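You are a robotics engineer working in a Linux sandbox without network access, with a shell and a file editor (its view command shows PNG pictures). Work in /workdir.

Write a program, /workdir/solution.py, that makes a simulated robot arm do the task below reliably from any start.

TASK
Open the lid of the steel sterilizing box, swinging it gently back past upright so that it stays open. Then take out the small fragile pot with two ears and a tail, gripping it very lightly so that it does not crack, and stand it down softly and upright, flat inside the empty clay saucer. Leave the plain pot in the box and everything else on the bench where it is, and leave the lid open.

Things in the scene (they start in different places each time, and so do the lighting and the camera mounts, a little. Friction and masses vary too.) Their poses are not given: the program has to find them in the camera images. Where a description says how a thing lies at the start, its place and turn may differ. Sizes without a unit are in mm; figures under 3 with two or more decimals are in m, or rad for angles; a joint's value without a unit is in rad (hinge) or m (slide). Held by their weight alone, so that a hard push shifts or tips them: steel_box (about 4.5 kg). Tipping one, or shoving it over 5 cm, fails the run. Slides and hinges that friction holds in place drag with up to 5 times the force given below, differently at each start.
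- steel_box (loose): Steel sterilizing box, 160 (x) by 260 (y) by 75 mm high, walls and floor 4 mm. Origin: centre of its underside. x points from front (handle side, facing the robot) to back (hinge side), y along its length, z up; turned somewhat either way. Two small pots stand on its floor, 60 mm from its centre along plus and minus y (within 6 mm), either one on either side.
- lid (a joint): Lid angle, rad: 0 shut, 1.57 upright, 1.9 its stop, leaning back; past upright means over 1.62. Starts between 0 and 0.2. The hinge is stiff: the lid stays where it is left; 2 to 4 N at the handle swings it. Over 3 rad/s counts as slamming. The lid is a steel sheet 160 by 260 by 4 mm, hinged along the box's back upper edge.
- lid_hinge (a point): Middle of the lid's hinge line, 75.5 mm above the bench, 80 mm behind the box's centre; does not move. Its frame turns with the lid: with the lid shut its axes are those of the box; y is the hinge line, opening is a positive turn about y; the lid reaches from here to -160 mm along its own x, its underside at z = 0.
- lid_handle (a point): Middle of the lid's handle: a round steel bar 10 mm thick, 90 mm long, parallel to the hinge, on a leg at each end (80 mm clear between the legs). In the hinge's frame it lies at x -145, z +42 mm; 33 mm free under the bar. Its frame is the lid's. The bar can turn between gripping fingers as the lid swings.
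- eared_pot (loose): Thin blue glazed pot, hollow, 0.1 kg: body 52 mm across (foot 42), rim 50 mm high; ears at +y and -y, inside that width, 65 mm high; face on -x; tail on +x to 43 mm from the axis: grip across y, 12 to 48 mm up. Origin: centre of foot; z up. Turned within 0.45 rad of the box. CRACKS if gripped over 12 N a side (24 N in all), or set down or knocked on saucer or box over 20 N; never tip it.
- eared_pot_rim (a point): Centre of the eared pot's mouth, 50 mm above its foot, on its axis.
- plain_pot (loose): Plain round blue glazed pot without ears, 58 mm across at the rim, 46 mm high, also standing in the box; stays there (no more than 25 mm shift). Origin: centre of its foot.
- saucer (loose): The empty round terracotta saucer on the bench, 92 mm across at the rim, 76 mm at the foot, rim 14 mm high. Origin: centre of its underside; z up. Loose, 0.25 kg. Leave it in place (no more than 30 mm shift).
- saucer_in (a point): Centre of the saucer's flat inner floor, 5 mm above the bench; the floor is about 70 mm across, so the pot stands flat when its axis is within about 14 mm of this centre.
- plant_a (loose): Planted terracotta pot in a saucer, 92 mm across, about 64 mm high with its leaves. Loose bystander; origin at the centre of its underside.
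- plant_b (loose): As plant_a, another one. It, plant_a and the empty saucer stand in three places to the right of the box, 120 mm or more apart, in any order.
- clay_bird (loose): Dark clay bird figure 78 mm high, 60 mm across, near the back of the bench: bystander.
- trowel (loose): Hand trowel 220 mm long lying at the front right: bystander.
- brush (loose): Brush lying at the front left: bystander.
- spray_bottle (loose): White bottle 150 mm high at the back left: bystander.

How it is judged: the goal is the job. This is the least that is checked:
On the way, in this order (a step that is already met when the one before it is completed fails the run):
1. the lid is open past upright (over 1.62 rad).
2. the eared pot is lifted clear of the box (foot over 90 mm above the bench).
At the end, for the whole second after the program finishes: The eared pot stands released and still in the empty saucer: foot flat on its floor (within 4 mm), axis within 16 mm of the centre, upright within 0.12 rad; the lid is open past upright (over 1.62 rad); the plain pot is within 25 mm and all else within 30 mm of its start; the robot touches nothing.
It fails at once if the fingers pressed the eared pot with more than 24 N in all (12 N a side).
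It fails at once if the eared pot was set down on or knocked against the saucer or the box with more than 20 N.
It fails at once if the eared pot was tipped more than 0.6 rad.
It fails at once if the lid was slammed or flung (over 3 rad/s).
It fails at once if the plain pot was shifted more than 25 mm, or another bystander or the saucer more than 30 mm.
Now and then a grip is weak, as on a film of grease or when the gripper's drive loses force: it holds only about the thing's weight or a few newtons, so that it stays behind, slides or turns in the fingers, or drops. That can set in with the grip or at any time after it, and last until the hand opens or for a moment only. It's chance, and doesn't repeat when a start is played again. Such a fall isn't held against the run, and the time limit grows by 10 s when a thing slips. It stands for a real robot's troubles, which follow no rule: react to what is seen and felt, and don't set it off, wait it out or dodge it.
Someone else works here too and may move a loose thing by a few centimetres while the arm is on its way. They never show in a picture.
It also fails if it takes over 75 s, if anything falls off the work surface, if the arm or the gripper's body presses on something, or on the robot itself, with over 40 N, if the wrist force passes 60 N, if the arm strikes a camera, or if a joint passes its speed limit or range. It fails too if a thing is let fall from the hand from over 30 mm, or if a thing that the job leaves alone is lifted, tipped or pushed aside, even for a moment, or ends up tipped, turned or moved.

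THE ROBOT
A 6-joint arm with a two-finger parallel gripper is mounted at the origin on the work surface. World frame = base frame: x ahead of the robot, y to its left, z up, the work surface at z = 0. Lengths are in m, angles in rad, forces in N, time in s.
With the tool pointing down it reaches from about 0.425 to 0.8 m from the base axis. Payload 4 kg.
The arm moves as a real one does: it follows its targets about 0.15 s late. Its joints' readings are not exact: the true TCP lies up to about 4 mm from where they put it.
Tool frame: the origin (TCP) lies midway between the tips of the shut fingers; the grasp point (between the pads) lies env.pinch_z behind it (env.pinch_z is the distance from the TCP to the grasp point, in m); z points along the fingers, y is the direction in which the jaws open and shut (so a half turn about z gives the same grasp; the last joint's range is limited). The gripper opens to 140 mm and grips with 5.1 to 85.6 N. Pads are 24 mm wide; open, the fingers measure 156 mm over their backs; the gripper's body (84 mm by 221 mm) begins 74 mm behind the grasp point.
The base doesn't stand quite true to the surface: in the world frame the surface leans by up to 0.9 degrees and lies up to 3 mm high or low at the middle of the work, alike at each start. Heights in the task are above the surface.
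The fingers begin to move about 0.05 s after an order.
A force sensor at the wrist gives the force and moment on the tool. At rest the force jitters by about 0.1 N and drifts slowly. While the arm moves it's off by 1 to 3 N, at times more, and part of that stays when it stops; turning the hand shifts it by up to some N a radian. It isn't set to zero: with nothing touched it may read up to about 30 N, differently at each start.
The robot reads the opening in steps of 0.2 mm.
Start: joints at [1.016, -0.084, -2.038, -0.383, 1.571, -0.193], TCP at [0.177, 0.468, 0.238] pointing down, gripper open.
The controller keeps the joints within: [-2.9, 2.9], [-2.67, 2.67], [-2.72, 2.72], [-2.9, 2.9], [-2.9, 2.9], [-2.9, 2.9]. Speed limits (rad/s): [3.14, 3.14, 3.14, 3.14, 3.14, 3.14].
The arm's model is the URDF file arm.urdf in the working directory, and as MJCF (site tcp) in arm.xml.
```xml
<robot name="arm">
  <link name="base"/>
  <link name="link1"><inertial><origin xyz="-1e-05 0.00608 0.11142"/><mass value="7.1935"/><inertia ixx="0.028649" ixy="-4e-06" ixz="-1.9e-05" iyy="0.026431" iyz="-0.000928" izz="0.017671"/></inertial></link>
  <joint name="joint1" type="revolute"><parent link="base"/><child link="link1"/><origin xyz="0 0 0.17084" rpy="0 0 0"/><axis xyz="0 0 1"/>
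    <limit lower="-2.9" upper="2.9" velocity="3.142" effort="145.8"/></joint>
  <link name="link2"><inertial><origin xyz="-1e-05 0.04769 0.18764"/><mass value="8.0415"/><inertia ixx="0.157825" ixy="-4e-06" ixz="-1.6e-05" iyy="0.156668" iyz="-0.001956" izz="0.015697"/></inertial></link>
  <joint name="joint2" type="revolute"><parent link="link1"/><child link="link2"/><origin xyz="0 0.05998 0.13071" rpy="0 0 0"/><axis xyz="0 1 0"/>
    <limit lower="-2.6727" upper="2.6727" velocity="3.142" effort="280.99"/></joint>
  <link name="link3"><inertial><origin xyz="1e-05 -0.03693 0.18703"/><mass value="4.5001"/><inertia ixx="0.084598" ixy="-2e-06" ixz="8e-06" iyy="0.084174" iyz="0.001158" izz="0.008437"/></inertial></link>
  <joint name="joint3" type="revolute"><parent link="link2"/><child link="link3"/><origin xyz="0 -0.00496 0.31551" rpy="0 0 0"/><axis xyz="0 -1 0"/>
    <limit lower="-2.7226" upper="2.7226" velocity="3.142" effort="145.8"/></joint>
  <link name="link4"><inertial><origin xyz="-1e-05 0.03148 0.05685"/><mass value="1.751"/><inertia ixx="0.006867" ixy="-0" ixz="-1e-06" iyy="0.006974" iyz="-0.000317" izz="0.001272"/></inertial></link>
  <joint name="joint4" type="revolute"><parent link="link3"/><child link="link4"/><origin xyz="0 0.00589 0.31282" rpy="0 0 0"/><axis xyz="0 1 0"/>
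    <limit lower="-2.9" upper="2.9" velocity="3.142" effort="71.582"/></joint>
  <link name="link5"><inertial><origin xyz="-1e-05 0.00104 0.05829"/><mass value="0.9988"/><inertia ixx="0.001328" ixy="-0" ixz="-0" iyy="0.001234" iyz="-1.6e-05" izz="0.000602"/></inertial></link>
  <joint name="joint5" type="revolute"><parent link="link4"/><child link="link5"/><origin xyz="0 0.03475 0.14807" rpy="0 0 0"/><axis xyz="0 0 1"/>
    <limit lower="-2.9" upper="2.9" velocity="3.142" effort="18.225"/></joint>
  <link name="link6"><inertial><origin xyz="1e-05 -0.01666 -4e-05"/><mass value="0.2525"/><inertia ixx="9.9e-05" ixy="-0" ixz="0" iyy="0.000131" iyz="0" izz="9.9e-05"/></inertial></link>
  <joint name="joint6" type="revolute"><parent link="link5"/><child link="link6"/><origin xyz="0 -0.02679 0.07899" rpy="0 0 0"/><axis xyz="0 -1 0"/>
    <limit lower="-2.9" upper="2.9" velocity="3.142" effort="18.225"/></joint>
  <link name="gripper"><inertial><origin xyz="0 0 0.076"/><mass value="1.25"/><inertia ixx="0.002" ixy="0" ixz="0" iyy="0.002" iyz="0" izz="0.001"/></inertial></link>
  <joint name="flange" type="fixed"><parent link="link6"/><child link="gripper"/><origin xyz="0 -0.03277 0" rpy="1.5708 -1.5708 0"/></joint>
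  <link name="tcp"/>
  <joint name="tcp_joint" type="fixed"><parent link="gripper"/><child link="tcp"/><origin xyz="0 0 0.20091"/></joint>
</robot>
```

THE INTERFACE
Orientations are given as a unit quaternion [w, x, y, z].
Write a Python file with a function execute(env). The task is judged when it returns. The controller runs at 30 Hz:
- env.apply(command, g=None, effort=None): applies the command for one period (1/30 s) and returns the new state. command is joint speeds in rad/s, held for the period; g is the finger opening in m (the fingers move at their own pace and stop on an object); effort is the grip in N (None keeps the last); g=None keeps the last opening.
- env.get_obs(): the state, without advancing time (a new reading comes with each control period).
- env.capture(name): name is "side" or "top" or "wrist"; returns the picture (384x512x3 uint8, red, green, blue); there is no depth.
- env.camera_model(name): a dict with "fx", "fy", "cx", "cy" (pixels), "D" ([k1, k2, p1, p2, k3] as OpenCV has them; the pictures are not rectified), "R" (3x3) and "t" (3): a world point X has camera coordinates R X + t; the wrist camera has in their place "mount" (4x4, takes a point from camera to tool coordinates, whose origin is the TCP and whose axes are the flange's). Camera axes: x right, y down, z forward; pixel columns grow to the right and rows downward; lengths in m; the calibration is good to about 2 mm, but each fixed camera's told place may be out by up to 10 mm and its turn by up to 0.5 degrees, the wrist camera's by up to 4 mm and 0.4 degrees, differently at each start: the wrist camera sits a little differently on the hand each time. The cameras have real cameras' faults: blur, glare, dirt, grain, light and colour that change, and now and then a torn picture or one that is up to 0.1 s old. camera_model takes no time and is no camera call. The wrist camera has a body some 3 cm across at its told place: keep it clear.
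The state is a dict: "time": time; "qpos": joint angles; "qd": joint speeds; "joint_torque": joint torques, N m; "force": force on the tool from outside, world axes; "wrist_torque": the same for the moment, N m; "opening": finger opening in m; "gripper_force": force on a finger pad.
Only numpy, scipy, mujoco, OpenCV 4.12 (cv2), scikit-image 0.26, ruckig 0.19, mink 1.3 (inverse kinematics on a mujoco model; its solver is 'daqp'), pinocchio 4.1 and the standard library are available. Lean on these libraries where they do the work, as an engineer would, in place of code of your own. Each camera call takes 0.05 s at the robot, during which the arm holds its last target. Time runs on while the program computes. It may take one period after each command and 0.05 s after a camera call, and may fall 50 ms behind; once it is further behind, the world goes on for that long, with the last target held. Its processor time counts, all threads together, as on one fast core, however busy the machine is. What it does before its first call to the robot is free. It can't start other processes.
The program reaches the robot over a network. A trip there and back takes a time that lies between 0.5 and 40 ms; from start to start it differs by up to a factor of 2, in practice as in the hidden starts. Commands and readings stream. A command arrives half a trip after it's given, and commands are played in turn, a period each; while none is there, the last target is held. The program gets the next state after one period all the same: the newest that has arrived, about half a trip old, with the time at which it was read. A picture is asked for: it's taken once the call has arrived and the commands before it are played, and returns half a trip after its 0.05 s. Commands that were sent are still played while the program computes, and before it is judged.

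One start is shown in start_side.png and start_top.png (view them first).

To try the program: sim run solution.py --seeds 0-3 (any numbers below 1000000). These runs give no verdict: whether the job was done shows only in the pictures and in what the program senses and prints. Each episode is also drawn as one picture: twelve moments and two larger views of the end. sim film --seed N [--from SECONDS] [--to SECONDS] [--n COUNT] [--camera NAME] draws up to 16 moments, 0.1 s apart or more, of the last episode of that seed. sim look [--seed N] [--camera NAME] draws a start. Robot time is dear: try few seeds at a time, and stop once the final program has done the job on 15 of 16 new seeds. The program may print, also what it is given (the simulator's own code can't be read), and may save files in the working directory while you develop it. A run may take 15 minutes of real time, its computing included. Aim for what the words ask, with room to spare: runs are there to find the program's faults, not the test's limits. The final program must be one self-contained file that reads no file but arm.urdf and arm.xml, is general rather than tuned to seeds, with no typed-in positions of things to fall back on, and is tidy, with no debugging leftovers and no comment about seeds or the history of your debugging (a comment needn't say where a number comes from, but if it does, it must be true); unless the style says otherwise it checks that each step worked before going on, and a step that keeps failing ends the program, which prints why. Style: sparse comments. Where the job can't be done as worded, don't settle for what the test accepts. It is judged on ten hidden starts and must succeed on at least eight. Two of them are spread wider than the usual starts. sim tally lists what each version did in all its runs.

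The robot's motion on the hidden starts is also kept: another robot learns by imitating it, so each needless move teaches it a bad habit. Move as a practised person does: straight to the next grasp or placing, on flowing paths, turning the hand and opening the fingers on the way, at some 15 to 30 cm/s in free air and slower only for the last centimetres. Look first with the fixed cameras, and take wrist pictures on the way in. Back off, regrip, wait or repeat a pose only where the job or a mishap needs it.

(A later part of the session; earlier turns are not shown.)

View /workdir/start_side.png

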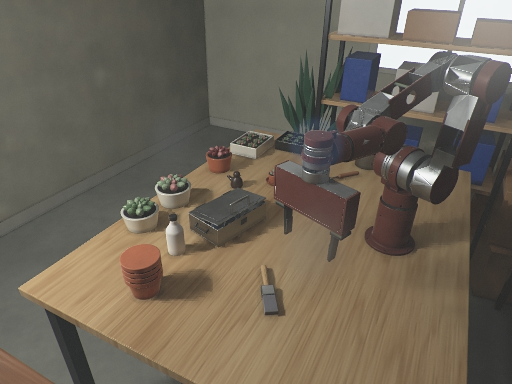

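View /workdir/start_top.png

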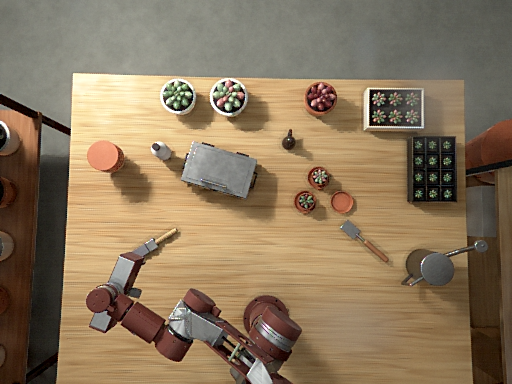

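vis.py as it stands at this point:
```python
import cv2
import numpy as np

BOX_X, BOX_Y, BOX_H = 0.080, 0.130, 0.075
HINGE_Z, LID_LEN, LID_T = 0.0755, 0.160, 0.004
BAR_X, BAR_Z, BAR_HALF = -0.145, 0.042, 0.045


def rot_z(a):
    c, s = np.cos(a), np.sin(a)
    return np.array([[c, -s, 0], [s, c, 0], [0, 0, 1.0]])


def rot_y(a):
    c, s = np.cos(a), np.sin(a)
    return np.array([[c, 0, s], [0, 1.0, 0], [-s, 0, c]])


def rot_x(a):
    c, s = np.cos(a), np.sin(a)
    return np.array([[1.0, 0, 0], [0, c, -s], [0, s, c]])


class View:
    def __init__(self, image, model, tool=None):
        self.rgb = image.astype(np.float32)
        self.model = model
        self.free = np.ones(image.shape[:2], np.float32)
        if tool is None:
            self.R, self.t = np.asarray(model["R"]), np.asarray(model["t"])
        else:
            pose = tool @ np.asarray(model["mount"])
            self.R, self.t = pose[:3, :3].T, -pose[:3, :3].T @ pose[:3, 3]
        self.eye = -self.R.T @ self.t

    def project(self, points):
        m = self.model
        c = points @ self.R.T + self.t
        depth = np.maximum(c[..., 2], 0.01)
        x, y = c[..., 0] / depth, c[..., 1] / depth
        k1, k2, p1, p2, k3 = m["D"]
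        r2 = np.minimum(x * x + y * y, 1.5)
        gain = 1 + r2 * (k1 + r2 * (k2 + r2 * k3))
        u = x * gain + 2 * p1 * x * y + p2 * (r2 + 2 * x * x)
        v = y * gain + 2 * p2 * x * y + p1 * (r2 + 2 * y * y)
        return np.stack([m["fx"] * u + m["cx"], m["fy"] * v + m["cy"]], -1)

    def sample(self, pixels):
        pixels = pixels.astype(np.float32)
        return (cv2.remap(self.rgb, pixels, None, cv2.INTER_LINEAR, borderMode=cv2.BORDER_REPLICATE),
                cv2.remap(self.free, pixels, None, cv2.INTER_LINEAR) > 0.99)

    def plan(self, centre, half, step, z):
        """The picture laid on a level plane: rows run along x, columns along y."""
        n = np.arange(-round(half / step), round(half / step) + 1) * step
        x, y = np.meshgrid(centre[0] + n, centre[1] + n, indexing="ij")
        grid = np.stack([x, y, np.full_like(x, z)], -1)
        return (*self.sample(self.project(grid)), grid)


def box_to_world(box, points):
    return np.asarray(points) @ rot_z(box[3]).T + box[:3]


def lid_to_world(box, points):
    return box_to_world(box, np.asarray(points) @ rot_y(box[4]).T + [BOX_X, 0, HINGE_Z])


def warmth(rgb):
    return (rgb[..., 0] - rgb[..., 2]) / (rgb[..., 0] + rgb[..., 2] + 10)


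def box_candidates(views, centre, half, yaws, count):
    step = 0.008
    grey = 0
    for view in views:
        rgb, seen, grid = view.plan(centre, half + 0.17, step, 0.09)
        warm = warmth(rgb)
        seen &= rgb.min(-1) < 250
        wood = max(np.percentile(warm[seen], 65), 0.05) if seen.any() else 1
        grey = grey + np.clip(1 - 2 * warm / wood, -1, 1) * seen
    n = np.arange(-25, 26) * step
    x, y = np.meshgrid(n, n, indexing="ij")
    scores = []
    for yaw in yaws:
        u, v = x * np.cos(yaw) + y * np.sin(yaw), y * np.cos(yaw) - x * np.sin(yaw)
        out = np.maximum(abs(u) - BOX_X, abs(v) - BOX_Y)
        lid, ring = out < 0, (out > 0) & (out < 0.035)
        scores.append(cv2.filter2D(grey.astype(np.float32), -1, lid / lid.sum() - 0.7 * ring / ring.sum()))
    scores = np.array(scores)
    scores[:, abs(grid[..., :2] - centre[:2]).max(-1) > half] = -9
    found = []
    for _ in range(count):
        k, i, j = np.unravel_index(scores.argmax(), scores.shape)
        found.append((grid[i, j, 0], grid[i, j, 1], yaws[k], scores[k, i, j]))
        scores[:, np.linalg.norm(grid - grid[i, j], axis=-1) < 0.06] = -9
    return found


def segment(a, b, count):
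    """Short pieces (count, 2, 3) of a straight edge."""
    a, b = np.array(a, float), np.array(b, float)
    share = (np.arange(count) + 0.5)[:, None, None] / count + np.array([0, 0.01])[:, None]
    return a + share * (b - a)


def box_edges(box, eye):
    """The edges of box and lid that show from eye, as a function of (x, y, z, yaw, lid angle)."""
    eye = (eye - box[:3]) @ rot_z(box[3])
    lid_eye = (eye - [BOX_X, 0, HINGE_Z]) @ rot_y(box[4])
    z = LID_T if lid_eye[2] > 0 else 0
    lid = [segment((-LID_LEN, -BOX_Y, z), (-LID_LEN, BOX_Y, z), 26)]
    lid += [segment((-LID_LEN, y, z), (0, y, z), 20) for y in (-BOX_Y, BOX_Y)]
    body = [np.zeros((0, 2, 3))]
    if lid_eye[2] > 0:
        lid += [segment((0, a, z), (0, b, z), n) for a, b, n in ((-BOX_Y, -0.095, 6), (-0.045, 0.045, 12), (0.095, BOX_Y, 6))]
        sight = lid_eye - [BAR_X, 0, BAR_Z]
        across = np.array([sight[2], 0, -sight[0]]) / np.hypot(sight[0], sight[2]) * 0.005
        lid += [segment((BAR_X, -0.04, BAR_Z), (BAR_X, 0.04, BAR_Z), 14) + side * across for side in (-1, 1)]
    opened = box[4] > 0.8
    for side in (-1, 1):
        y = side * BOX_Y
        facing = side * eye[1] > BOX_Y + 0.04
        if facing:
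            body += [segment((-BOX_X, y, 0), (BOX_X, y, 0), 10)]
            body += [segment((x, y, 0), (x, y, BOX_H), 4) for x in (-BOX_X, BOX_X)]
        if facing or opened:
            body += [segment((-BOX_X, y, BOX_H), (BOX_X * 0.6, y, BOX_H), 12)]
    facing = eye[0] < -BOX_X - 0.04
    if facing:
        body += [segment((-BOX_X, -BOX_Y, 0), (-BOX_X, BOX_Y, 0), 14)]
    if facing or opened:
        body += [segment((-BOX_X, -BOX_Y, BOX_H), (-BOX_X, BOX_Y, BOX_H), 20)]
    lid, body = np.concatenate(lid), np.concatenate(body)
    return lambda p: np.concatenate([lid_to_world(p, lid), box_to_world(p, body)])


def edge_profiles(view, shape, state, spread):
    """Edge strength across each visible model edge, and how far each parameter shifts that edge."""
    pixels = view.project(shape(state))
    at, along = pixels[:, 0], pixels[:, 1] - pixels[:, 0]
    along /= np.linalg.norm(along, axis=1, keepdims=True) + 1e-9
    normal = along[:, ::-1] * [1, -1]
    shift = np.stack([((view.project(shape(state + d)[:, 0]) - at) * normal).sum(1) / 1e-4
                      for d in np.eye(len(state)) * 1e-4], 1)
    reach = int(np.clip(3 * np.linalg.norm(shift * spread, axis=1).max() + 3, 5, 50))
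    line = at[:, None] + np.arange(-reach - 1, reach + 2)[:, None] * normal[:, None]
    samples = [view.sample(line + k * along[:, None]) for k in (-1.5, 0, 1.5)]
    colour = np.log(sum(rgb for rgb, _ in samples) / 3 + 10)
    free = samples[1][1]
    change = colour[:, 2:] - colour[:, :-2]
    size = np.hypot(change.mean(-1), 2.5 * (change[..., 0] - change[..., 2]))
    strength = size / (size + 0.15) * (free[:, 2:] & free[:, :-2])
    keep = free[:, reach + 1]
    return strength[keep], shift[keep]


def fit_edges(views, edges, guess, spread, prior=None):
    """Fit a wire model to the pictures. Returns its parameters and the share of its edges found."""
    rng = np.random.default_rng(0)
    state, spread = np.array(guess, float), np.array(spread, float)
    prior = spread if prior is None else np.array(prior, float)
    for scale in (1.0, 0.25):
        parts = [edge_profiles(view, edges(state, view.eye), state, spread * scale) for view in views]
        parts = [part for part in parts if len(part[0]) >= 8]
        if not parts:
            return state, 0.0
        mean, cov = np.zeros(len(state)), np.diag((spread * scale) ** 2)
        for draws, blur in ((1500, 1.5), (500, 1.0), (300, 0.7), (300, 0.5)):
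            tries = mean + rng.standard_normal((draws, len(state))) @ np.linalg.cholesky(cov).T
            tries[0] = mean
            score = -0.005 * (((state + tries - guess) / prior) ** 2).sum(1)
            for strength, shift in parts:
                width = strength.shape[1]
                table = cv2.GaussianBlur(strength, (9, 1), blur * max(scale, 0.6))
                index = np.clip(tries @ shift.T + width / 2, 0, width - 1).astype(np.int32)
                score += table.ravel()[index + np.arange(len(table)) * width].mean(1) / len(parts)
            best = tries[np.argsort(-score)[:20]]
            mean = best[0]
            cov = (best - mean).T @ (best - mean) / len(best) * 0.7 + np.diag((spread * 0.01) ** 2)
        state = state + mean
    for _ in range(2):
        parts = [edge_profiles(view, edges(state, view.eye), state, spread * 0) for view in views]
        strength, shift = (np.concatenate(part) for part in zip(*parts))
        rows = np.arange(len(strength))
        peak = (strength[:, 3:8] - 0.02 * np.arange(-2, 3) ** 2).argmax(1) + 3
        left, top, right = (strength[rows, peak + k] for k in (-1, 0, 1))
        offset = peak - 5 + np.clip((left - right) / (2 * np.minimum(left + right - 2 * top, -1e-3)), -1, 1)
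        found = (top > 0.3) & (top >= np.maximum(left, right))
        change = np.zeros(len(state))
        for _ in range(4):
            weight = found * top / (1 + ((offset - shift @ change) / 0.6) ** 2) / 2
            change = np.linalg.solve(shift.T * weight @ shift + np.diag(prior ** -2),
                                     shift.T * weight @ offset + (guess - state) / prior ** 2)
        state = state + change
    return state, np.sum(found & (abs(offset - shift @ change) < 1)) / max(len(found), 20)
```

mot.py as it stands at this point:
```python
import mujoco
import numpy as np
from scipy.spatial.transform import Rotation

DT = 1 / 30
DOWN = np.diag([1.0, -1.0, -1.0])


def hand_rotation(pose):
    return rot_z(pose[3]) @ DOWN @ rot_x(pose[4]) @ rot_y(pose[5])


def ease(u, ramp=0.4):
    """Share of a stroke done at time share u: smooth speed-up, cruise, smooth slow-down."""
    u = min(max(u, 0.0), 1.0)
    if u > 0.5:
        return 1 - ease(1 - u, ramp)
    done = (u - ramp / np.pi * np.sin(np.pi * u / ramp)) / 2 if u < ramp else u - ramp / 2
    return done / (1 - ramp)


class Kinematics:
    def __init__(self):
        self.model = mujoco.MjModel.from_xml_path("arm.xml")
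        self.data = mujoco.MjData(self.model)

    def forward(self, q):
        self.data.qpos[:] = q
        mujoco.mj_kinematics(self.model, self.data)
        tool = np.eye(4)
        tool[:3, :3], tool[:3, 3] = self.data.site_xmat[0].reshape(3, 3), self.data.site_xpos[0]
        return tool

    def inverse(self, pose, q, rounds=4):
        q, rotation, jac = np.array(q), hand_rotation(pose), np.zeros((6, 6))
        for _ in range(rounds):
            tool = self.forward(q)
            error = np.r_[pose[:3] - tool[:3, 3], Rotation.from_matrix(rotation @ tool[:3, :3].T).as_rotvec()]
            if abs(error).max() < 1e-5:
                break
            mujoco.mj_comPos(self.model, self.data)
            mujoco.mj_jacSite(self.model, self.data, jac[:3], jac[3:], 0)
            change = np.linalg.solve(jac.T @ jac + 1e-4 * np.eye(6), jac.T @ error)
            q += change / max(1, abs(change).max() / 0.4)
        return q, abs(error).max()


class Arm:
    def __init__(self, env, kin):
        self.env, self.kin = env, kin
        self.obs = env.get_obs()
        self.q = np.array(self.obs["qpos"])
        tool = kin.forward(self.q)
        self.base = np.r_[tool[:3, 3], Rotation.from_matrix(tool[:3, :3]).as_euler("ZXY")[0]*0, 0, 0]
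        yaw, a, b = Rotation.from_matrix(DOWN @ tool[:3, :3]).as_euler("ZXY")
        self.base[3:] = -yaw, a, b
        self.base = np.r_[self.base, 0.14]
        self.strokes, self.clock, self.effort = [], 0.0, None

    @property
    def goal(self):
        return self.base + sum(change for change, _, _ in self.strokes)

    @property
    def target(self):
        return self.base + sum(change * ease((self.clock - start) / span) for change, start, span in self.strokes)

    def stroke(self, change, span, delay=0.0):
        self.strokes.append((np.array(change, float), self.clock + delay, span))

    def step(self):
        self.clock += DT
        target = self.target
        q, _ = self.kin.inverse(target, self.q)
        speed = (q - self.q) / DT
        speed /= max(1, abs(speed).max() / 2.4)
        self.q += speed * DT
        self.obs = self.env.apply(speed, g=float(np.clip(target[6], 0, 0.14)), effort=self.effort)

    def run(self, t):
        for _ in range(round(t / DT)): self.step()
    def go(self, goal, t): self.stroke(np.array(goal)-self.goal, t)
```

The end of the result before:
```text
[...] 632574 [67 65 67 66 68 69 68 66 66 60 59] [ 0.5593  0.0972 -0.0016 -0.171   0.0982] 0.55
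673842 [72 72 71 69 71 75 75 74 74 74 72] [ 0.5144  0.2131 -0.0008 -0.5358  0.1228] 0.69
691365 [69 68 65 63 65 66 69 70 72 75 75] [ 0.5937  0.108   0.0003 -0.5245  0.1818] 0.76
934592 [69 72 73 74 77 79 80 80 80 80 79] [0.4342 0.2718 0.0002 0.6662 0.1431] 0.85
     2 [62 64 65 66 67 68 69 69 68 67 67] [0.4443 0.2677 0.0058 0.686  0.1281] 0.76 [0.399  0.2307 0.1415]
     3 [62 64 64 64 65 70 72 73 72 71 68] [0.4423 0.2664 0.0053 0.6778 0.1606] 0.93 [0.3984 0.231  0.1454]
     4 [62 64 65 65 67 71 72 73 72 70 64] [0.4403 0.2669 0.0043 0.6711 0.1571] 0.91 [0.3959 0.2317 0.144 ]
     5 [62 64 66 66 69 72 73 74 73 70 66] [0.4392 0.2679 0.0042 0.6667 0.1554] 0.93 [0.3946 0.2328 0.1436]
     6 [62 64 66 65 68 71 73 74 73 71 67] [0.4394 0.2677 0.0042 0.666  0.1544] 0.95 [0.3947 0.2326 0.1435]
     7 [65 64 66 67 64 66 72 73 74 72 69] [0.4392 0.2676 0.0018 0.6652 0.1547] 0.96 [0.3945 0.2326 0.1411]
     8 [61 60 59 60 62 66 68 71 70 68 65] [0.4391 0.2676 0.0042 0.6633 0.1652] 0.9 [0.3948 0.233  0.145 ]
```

```bash
cd /workdir; python - <<'E'
s=open('vis.py').read()
s=s.replace('''        sight = lid_eye - [BAR_X, 0, BAR_Z]
''','''    sight = lid_eye - [BAR_X, 0, BAR_Z]
    if lid_eye[2] > 0 and np.linalg.norm(sight) > 0.6:
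''')
open('vis.py','w').write(s)
s=open('mot.py').read()
s=s[:s.index('class Arm')].replace('import mujoco\n','import mujoco\nimport ruckig\n')
s=s[:s.index('def ease')]+s[s.index('class Kinem'):]
s+='''class Axes:
    """Jerk-limited motion of a group of coordinates toward a goal that may change on the way."""

    def __init__(self, position, speed, acceleration, jerk):
        n = len(position)
        self.otg, self.state, self.next = ruckig.Ruckig(n, DT), ruckig.InputParameter(n), ruckig.OutputParameter(n)
        self.state.max_velocity, self.state.max_acceleration, self.state.max_jerk = speed, acceleration, jerk
        self.state.synchronization = ruckig.Synchronization.Phase
        self.hold(position)

    @property
    def position(self):
        return np.array(self.state.current_position)

    def hold(self, position):
        self.state.current_position = list(position)
        self.state.current_velocity = self.state.current_acceleration = [0.0] * len(position)
        self.aim(position)
        self.time_left = 0.0

    def aim(self, goal, speed=None, exit_speed=0.0):
        self.goal = np.array(goal, float)
        self.state.target_position, self.state.target_velocity = list(goal), [exit_speed] * len(goal)
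        if speed is not None:
            self.state.max_velocity = speed
        self.time_left = np.inf

    def step(self):
        self.otg.update(self.state, self.next)
        self.next.pass_to_input(self.state)
        self.time_left = max(self.next.trajectory.duration - self.next.time, 0.0)


class Robot:
    """The hand's pose is (x, y, z, yaw, lean about its x, lean about its y), taken at the TCP."""

    def __init__(self, env, kin):
        self.env, self.kin = env, kin
        self.cameras = {name: env.camera_model(name) for name in ("top", "side", "wrist")}
        self.obs = env.get_obs()
        self.q = np.array(self.obs["qpos"])
        if abs(self.q - START_JOINTS).max() < 0.01:
            self.q = START_JOINTS.copy()
        tool = kin.forward(self.q)
        turn, *lean = Rotation.from_matrix(DOWN @ tool[:3, :3]).as_euler("ZXY")
        self.plane = Axes([*tool[:2, 3], -turn, *lean], [0.28, 0.28, 1.6, 0.6, 0.6],
                          [0.6, 0.6, 4, 2, 2], [3, 3, 20, 10, 10])
        self.height = Axes([tool[2, 3]], [0.2], [0.6], [4])
        self.opening = self.opening_goal = MAX_OPENING
        self.finger_speed, self.effort = 0.1, None
        self.forces = [np.array(self.obs["force"])]

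    @property
    def pose(self):
        return np.insert(self.plane.position, 2, self.height.position[0])

    @property
    def tool(self):
        return self.kin.forward(self.obs["qpos"])

    def force(self, count=2):
        return np.mean(self.forces[-count:], 0)

    def travel(self, pose, speed=0.28):
        way = abs(pose[:2] - self.plane.position[:2]) + 1e-6
        limit = speed * way.max() / np.linalg.norm(way)
        self.plane.aim(np.delete(pose, 2), [limit, limit, 1.6, 0.6, 0.6])

    def level(self, z, speed=0.2, exit_speed=0.0):
        self.height.aim([z], [speed], exit_speed)

    def fingers(self, opening, speed=0.1, effort=None):
        self.opening_goal, self.finger_speed, self.effort = opening, speed, effort or self.effort

    def follow(self, pose):
        self.plane.hold(np.delete(pose, 2))
        self.height.hold([pose[2]])
        self.step()

    def step(self):
        self.plane.step()
        self.height.step()
        self.opening += np.clip(self.opening_goal - self.opening, -self.finger_speed * DT, self.finger_speed * DT)
        q, _ = self.kin.inverse(self.pose, self.q)
        speed = (np.clip(q, -JOINT_RANGE, JOINT_RANGE) - self.q) / DT
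        speed /= max(1, abs(speed).max() / 2.4)
        self.q += speed * DT
        self.obs = self.env.apply(speed, g=float(self.opening), effort=self.effort)
        self.forces.append(np.array(self.obs["force"]))

    def until(self, done, timeout=6.0):
        for _ in range(round(timeout / DT)):
            if done():
                return True
            self.step()
        return False

    def wait(self, seconds):
        self.until(lambda: False, seconds)

    def look(self, name="wrist"):
        self.obs = self.env.get_obs()
        view = View(self.env.capture(name), self.cameras[name], self.tool if name == "wrist" else None)
        if name == "wrist":
            view.hide_hand(self.tool, self.obs["opening"])
        return view
'''
s=s.replace("DT = 1 / 30\n","""DT = 1 / 30
START_JOINTS = np.array([1.016, -0.084, -2.038, -0.383, 1.571, -0.193])
JOINT_RANGE = np.array([2.85, 2.62, 2.68, 2.85, 2.85, 2.85])
MAX_OPENING = 0.14
""")
open('mot.py','w').write(s)
s=open('vis.py').read()
s=s.replace('''    def sample(self''','''    def hide_hand(self, tool, opening):
        def hide(corners):
            pixels = self.project(np.array(corners) @ tool[:3, :3].T + tool[:3, 3])
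            cv2.fillConvexPoly(self.free, cv2.convexHull(pixels.round().astype(np.int32)), 0)

        self.free[int(self.project(tool[:3] @ [0.046, 0, -0.085, 1])[1]):] = 0
        for side in (-1, 1):
            hide([(x, side * (opening / 2 + y), z) for x in (-0.016, 0.016)
                  for y, z in ((-0.004, 0.002), (0.011, 0.002), (-0.004, -0.085), (0.022, -0.085))])
            hide([(x, side * (opening / 2 + y), -0.072) for x in (0, 0.033) for y in (0, 0.07)])

    def sample(self''')
open('vis.py','w').write(s)
E
cat > a1.py <<'E'
def execute(env):
    kin=Kinematics(); r=Robot(env,kin)
    V=[r.look(n) for n in ('top','side')]
    x,y,yaw,_=box_candidates(V,np.array([.55,0.1]),.3,np.arange(-1,1.01,.1),1)[0]
    a=fit_edges(V[:1],box_edges,[x,y,0,yaw,.1],[.015,.015,.001,.06,.01])[0]
    box=fit_edges(V[1:],box_edges,a,[.015,.015,.002,.02,.05])[0]; box[:2]=(box[:2]+a[:2])/2
    print(box)
    def hp(box):
        bar=lid_to_world(box,[BAR_X,0,BAR_Z])
        d=np.hypot(*bar[:2]); lean=np.clip((d-.72)*2,0,.18)-np.clip((.47-d)*3,0,.25)
        R=hand_rotation([0,0,0,box[3]+np.pi/2,-lean,0])
        return np.r_[bar+R[:,2]*.02,box[3]+np.pi/2,-lean,0]
    def upd():
        s,q=fit_edges([r.look()],box_edges,box,[.012,.012,.003,.03,.03],[.1,.1,.004,.2,.04]); print(s.round(4),q)
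        box[:]=s; r.travel(hp(box))
    r.travel(hp(box)); r.fingers(.05,.06)
    r.until(lambda:r.plane.time_left<.8); upd(); r.level(hp(box)[2]+.045,.12)
    r.until(lambda:r.plane.time_left<.05); upd(); r.level(hp(box)[2],.1)
    r.until(lambda:r.height.time_left<.01); r.wait(.25); upd()
    f0=r.force(4); r.fingers(0,.06,35); r.wait(1.2)
    env.notes.append(('swing',len(env.log),f0,box.copy()))
    th0=box[4]; N=90
    for i in range(N):
        u=(i+1)/N; box[4]=th0+(1.8-th0)*(u*u*(3-2*u)); r.follow(hp(box))
    r.wait(.25); r.opening=.01; r.fingers(.024,.1); r.wait(.3); r.look(); r.look('side'); r.look('top')
    r.level(.255); r.until(lambda:r.pose[2]>.225)
    R=hand_rotation([0,0,0,box[3],0,.2])
    p=np.r_[box_to_world(box,[0,0.06,.02]),box[3],0,.2]
    r.travel(p); r.fingers(.08)
    r.until(lambda:r.plane.time_left<.6); r.look(); r.level(.095)
    r.until(lambda:r.plane.time_left<.01); r.look()
    r.until(lambda:r.height.time_left<.2); r.look(); r.wait(.5); r.look()
    p[:2]=box_to_world(box,[0,-0.06,.02])[:2]; r.travel(p);r.until(lambda:r.plane.time_left<.01); r.wait(.3); r.look(); r.look('side'); r.look('top')
E
cat vis.py mot.py a1.py rec.py > dev.py; rm data/run_*; sim run dev.py --seeds 0,1,8
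```

```text
seed 0: ran (14.62 s)
  peaks (forces smoothed over 0.04 s; joint_speed as a share of its limit): {'wrist_N': 21.24, 'joint_speed': 0.58}
  printed:
    [ 0.60621438  0.19722224 -0.0013971  -0.46307313  0.06027758]
    [ 0.612   0.1864 -0.001  -0.4686  0.0634] 0.8524590163934426
    [ 0.6122  0.1839  0.0014 -0.4556  0.0742] 0.8913043478260869
    [ 0.6128  0.1839  0.0014 -0.4551  0.0795] 0.7142857142857143
    tag 154028
seed 1: ran (13.92 s)
  peaks (forces smoothed over 0.04 s; joint_speed as a share of its limit): {'wrist_N': 17.16, 'joint_speed': 0.52}
  printed:
    [4.32235035e-01 2.79825845e-01 1.30008670e-04 6.66600646e-01
     1.42426333e-01]
    [0.44   0.2701 0.     0.6659 0.1348] 0.8292682926829268
    [0.4383 0.2679 0.0039 0.6577 0.1511] 0.9565217391304348
    [0.4388 0.2676 0.0039 0.664  0.1698] 0.9523809523809523
    tag 934592
seed 8: ran (14.4 s, 0.05 s of it while the program computed)
  peaks (forces smoothed over 0.04 s; joint_speed as a share of its limit): {'wrist_N': 17.33, 'joint_speed': 0.55}
  printed:
    [0.49726466 0.19034554 0.00072761 0.26464611 0.08763036]
    [0.4969 0.2007 0.0013 0.256  0.074 ] 0.5862068965517241
    [0.5005 0.1997 0.0027 0.2615 0.0863] 0.8297872340425532
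    [0.4989 0.1995 0.0023 0.251  0.0984] 0.7441860465116279
    tag 444761
seed 0 drawn, picture: /workdir/pics/film_20_0.png
seed 1 drawn, picture: /workdir/pics/film_20_1.png
seed 8 drawn, picture: /workdir/pics/film_20_8.png
3 run
```

```bash
cd /workdir; cat > t3.py <<'E'
for f in ('vis','mot','ut'): exec(open(f+'.py').read())
kin=Kinematics(); ims=[];im2=[]
for f in sorted(glob.glob('data/run_*')):
    log,pics,notes=pickle.load(open(f,'rb')); _,k,f0,box=notes[0]; print(f)
    for l in log[k-32:k+115:4]:
        o=l[3]; print(round(o['time'],2),(o['force']-f0)@rot_z(box[3]),(kin.forward(o['qpos'])[:3,3]-box[:3])@rot_z(box[3]),round(o['opening'],4),round(o['gripper_force'],1))
    ims+=[pics[i][1][:280,56:456] for i in (5,8,9,11,12)]
    im2+=[cv2.resize(pics[i][1][110:280,160:360],None,fx=3,fy=3,interpolation=cv2.INTER_CUBIC) for i in (5,11,12)]
cv2.imwrite('m.png',grid(ims,5));cv2.imwrite('m2.png',grid(im2,3))
E
python t3.py
```

View /workdir/m.png

View /workdir/m2.png

View /workdir/pics/film_20_0.png

```text
data/run_154028.pkl
3.67 [-0.339   0.2433 -0.1213] [-0.062   0.0001  0.1084] 0.0451 0.0
3.81 [-0.1313 -0.1351 -0.7883] [-0.0618 -0.0001  0.1078] 0.0373 0.0
3.94 [-0.2729  0.1816 -0.4224] [-0.0613  0.0002  0.1082] 0.0293 0.0
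4.08 [-0.233   0.0668 -0.0773] [-0.0613  0.0002  0.1082] 0.0215 0.0
4.21 [-11.8886  -6.3899   9.9856] [-0.0625  0.0005  0.1078] 0.0135 6.1
4.34 [-7.3341  0.0605  2.2563] [-0.0633  0.0013  0.1075] 0.0091 35.0
4.47 [-6.8092  0.1588  1.8966] [-0.0633  0.0014  0.1075] 0.0091 35.0
4.61 [-7.0689 -0.2173  2.2649] [-0.0633  0.0013  0.1075] 0.0091 34.9
4.74 [-7.3134 -0.3112  2.4205] [-0.0633  0.0014  0.1075] 0.0091 34.9
4.88 [-4.662   1.7391  0.366 ] [-0.0634  0.0013  0.1075] 0.0091 34.9
5.01 [ 0.1047  4.568  -9.5717] [-0.0635  0.0004  0.1077] 0.0091 34.9
5.14 [ -3.8082   2.1905 -10.2883] [-0.062  -0.0001  0.1115] 0.0091 34.9
5.28 [-7.6675 -0.465  -7.7397] [-0.059  -0.0001  0.1186] 0.0091 35.0
5.41 [-10.1732  -0.3775  -7.2532] [-0.0548 -0.0001  0.1267] 0.0091 35.0
5.54 [-8.5335 -0.5928 -6.4642] [-0.0486 -0.0001  0.1364] 0.0091 35.0
5.67 [-8.3024 -0.5919 -5.8331] [-0.0409 -0.0001  0.1468] 0.0091 35.0
5.81 [-7.4641 -0.0213 -6.8468] [-0.0312 -0.      0.1576] 0.0091 35.0
5.94 [-7.6847 -1.0357 -5.4167] [-0.0193  0.      0.1693] 0.0091 35.0
6.08 [-9.0027 -0.3559 -5.2331] [-0.0063  0.0002  0.1791] 0.0091 35.0
6.21 [-8.8345 -1.4697 -4.8061] [0.0083 0.0005 0.1879] 0.0091 35.0
6.34 [-8.7548 -0.937  -3.8927] [0.0241 0.0008 0.1952] 0.0091 35.0
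6.47 [-10.1316  -0.7521  -1.0663] [0.0407 0.0012 0.2009] 0.0091 35.0
6.61 [-10.1083  -0.8189   0.6541] [0.0578 0.0016 0.2051] 0.0091 35.0
6.74 [-10.0063  -0.8386   5.2608] [0.075  0.0022 0.2081] 0.0091 35.0
6.88 [-10.1795  -1.4519  12.0934] [0.0919 0.0028 0.2102] 0.0091 35.0
7.01 [-10.0482  -1.1904  16.7724] [0.1079 0.003  0.2107] 0.0091 35.0
7.14 [-6.8757  0.2406 16.8479] [0.1223 0.003  0.2097] 0.0091 35.0
7.28 [-5.3379 -0.0164 17.551 ] [0.1347 0.003  0.2077] 0.0091 35.0
7.41 [-4.4367  0.9645 20.4704] [0.1449 0.003  0.2054] 0.0091 35.0
7.54 [-2.7365  2.3682 19.8964] [0.1527 0.003  0.2031] 0.0091 35.0
7.67 [-1.7975  1.7438 20.9543] [0.1579 0.003  0.2014] 0.0091 35.0
7.81 [-0.9862  2.2019 20.7471] [0.1604 0.003  0.2005] 0.0091 35.0
7.94 [-1.0313  2.4752 20.7957] [0.1609 0.003  0.2003] 0.0091 35.0
8.07 [1.5801 1.3019 5.0419] [0.1603 0.0016 0.1978] 0.0117 1.1
8.21 [-0.4391 -0.08   -0.9994] [ 0.1565 -0.0017  0.1865] 0.0224 0.0
8.53 [-0.1953  0.3208  0.4525] [ 0.1562 -0.0001  0.1877] 0.0241 0.0
8.66 [ 0.3531 -0.2475 -0.4403] [ 0.1557 -0.      0.1871] 0.0241 0.0
data/run_444761.pkl
3.45 [ 0.036   0.1109 -0.0638] [-0.059  -0.0009  0.1105] 0.0451 0.0
3.58 [-0.3914 -0.0927  0.0407] [-0.0599 -0.0003  0.1098] 0.0373 0.0
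3.72 [ 0.0784  0.0784 -0.0561] [-0.0603  0.      0.1097] 0.0293 0.0
3.85 [ 0.2102 -0.0148 -0.3128] [-0.0601  0.0001  0.11  ] 0.0215 0.0
3.98 [ 8.526  -0.1343 -6.1627] [-0.0597  0.0001  0.1103] 0.0135 4.4
4.12 [ 4.0155 -0.5575 -3.0878] [-0.0598  0.0002  0.1103] 0.0085 35.0
4.25 [ 4.8087 -0.027  -3.2818] [-0.0598  0.0002  0.1103] 0.0085 35.0
4.38 [ 5.7416  0.1975 -4.8205] [-0.0598  0.0002  0.1103] 0.0085 35.0
4.52 [ 5.824  -0.1827 -4.8295] [-0.0598  0.0002  0.1103] 0.0085 35.0
4.65 [ 6.9083  0.0877 -8.7509] [-0.0607  0.0003  0.1103] 0.0085 35.0
4.78 [  6.4059   0.6211 -13.3974] [-0.0618  0.0004  0.1108] 0.0085 35.0
4.92 [  6.9146   0.8514 -13.9986] [-0.0603  0.0004  0.1146] 0.0085 35.0
5.05 [  4.7297   0.5004 -14.837 ] [-0.0581  0.0005  0.1199] 0.0085 35.0
5.18 [  3.388    0.3513 -14.1556] [-0.0538  0.0005  0.1276] 0.0085 35.0
5.32 [  4.9777   0.6602 -16.902 ] [-0.0482  0.0005  0.1364] 0.0085 35.0
5.45 [ -2.9514   0.1837 -10.5119] [-0.041   0.0006  0.1458] 0.0085 35.0
5.58 [  1.6282  -0.3514 -16.2745] [-0.0314  0.0006  0.1564] 0.0085 35.0
5.72 [-6.6704  0.0823 -8.2932] [-0.0201  0.0006  0.1668] 0.0085 35.0
5.85 [-10.0783  -0.2872  -2.1101] [-0.0066  0.0007  0.1768] 0.0085 35.0
5.98 [-9.014  -0.9108 -3.2066] [0.0083 0.0007 0.1855] 0.0085 35.0
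6.12 [-8.6079 -0.2044 -2.835 ] [0.024  0.0008 0.1923] 0.0085 35.0
6.25 [-11.1739   0.4491   1.2067] [0.0406 0.0008 0.1975] 0.0085 35.0
6.38 [-8.4635  0.6834 -0.1064] [0.0575 0.0008 0.201 ] 0.0085 35.0
6.52 [-8.5497 -0.2699  1.9271] [0.0742 0.0008 0.2027] 0.0085 35.0
6.65 [-9.7251  0.486   4.8608] [0.0899 0.0009 0.2024] 0.0085 35.2
6.78 [-8.9854  0.9489  3.9544] [0.1044 0.0009 0.2005] 0.0085 35.2
6.92 [-8.589   0.8131  3.7955] [0.1171 0.0009 0.1974] 0.0085 35.0
7.05 [-7.2218  1.2389  3.3608] [0.1282 0.0009 0.1939] 0.0085 35.3
7.18 [-7.8116  0.5386  2.7383] [0.1372 0.0009 0.1902] 0.0085 35.2
7.32 [-7.2735  0.1397  1.9987] [0.144  0.0009 0.1869] 0.0085 35.1
7.45 [-7.2765  0.7969  3.3727] [0.1486 0.0009 0.1844] 0.0085 35.0
7.58 [-7.1781  0.47    3.7812] [0.1509 0.0009 0.1832] 0.0085 35.3
7.72 [-7.5464  0.8296  3.4682] [0.1513 0.0009 0.1829] 0.0085 35.3
7.85 [0.6653 0.908  0.153 ] [0.152  0.0009 0.1833] 0.0113 0.0
7.98 [0.2871 0.4286 0.092 ] [0.1527 0.0007 0.1843] 0.0224 0.0
8.3 [ 0.5504 -0.0128 -0.3313] [0.1537 0.0005 0.1864] 0.0241 0.0
8.43 [ 0.2903  0.5533 -0.4066] [0.1538 0.0007 0.1872] 0.0241 0.0
data/run_934592.pkl
3.06 [-0.1225 -0.2476  0.0354] [-0.0577  0.0009  0.1192] 0.0451 0.0
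3.19 [ 0.097  -0.395  -0.3029] [-0.0569  0.0002  0.119 ] 0.0373 0.0
3.33 [-0.0138 -0.016   0.1196] [-0.0565  0.0001  0.1189] 0.0293 0.0
3.46 [-0.2246 -0.25    0.1742] [-0.0564  0.0001  0.1188] 0.0215 0.0
3.59 [ 8.0293 -2.4896 -7.0226] [-0.0563  0.0002  0.1189] 0.0135 5.3
3.73 [-0.342   1.2952  0.8155] [-0.056   0.0005  0.1189] 0.0085 34.6
3.86 [ 1.7051  0.6388 -0.759 ] [-0.0561  0.0005  0.1189] 0.0085 34.6
3.99 [ 1.0278  0.8676 -0.2583] [-0.0561  0.0005  0.1189] 0.0085 34.6
4.12 [ 0.9259  0.8248 -0.5172] [-0.056   0.0005  0.1189] 0.0085 34.6
4.26 [  6.8779  -2.1607 -10.2243] [-0.0571  0.0008  0.119 ] 0.0085 35.0
4.39 [  7.73    -1.0416 -11.7129] [-0.0572  0.0009  0.1205] 0.0085 35.1
4.53 [  8.5254  -1.3148 -13.6036] [-0.0557  0.001   0.1238] 0.0085 35.2
4.66 [  7.4152  -1.5128 -14.6935] [-0.0528  0.0009  0.1289] 0.0085 35.5
4.79 [  6.2921  -0.9027 -15.0916] [-0.0484  0.0009  0.1356] 0.0085 35.6
4.92 [  0.775    0.0247 -12.7885] [-0.0426  0.0008  0.1434] 0.0085 35.8
5.06 [ -1.0088   0.8986 -11.1714] [-0.0335  0.0006  0.1542] 0.0085 35.8
5.19 [ -1.4228  -0.4369 -10.706 ] [-0.0236  0.0005  0.1639] 0.0085 35.8
5.33 [ -4.5776  -0.1335 -10.2296] [-0.0122  0.0004  0.1733] 0.0085 36.0
5.46 [-9.5367  0.9531 -2.5365] [0.0007 0.0002 0.1817] 0.0085 35.6
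5.59 [-5.7683  0.3346 -6.0781] [0.015  0.     0.1891] 0.0085 35.7
5.72 [-7.4222  0.3838 -5.5947] [ 0.0302 -0.0002  0.195 ] 0.0085 35.6
5.86 [-9.2743 -0.1862 -0.8759] [ 0.046  -0.0004  0.1991] 0.0085 35.5
5.99 [-8.5197 -0.3541 -4.4491] [ 0.062  -0.0005  0.2017] 0.0085 35.6
6.12 [-7.8371 -0.1324 -2.4407] [ 0.0777 -0.0007  0.2024] 0.0085 35.7
6.26 [-8.0627 -0.2378  0.3615] [ 0.0926 -0.0008  0.2016] 0.0085 35.5
6.39 [-7.6442 -0.1641 -1.4294] [ 0.1064 -0.0009  0.1995] 0.0085 35.5
6.53 [-8.236  -1.5972 -1.4675] [ 0.1186 -0.001   0.1965] 0.0085 35.3
6.66 [-8.3018 -1.0641 -1.3312] [ 0.1292 -0.0011  0.1931] 0.0085 35.6
6.79 [-8.2066 -0.8364 -1.3188] [ 0.1378 -0.0012  0.1896] 0.0085 35.6
6.92 [-8.225  -0.5319 -0.6365] [ 0.1444 -0.0012  0.1865] 0.0085 35.5
7.06 [-7.9391 -1.3509 -0.3551] [ 0.1488 -0.0013  0.1842] 0.0085 35.5
7.19 [-8.4326 -0.8571 -0.1634] [ 0.1509 -0.0013  0.183 ] 0.0085 35.3
7.33 [-8.2937 -1.3856 -0.4888] [ 0.1514 -0.0013  0.1828] 0.0085 35.7
7.46 [ 0.1014 -0.3831 -0.4917] [ 0.1524 -0.0008  0.1834] 0.0113 0.1
7.59 [-0.27   -0.077  -0.0274] [ 0.154  -0.0001  0.1856] 0.0224 0.0
7.9 [-0.0295 -0.2932  0.1649] [0.1542 0.0002 0.187 ] 0.0241 0.0
8.03 [ 0.0414 -0.2587 -0.1434] [0.1542 0.0002 0.1876] 0.0241 0.0
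```

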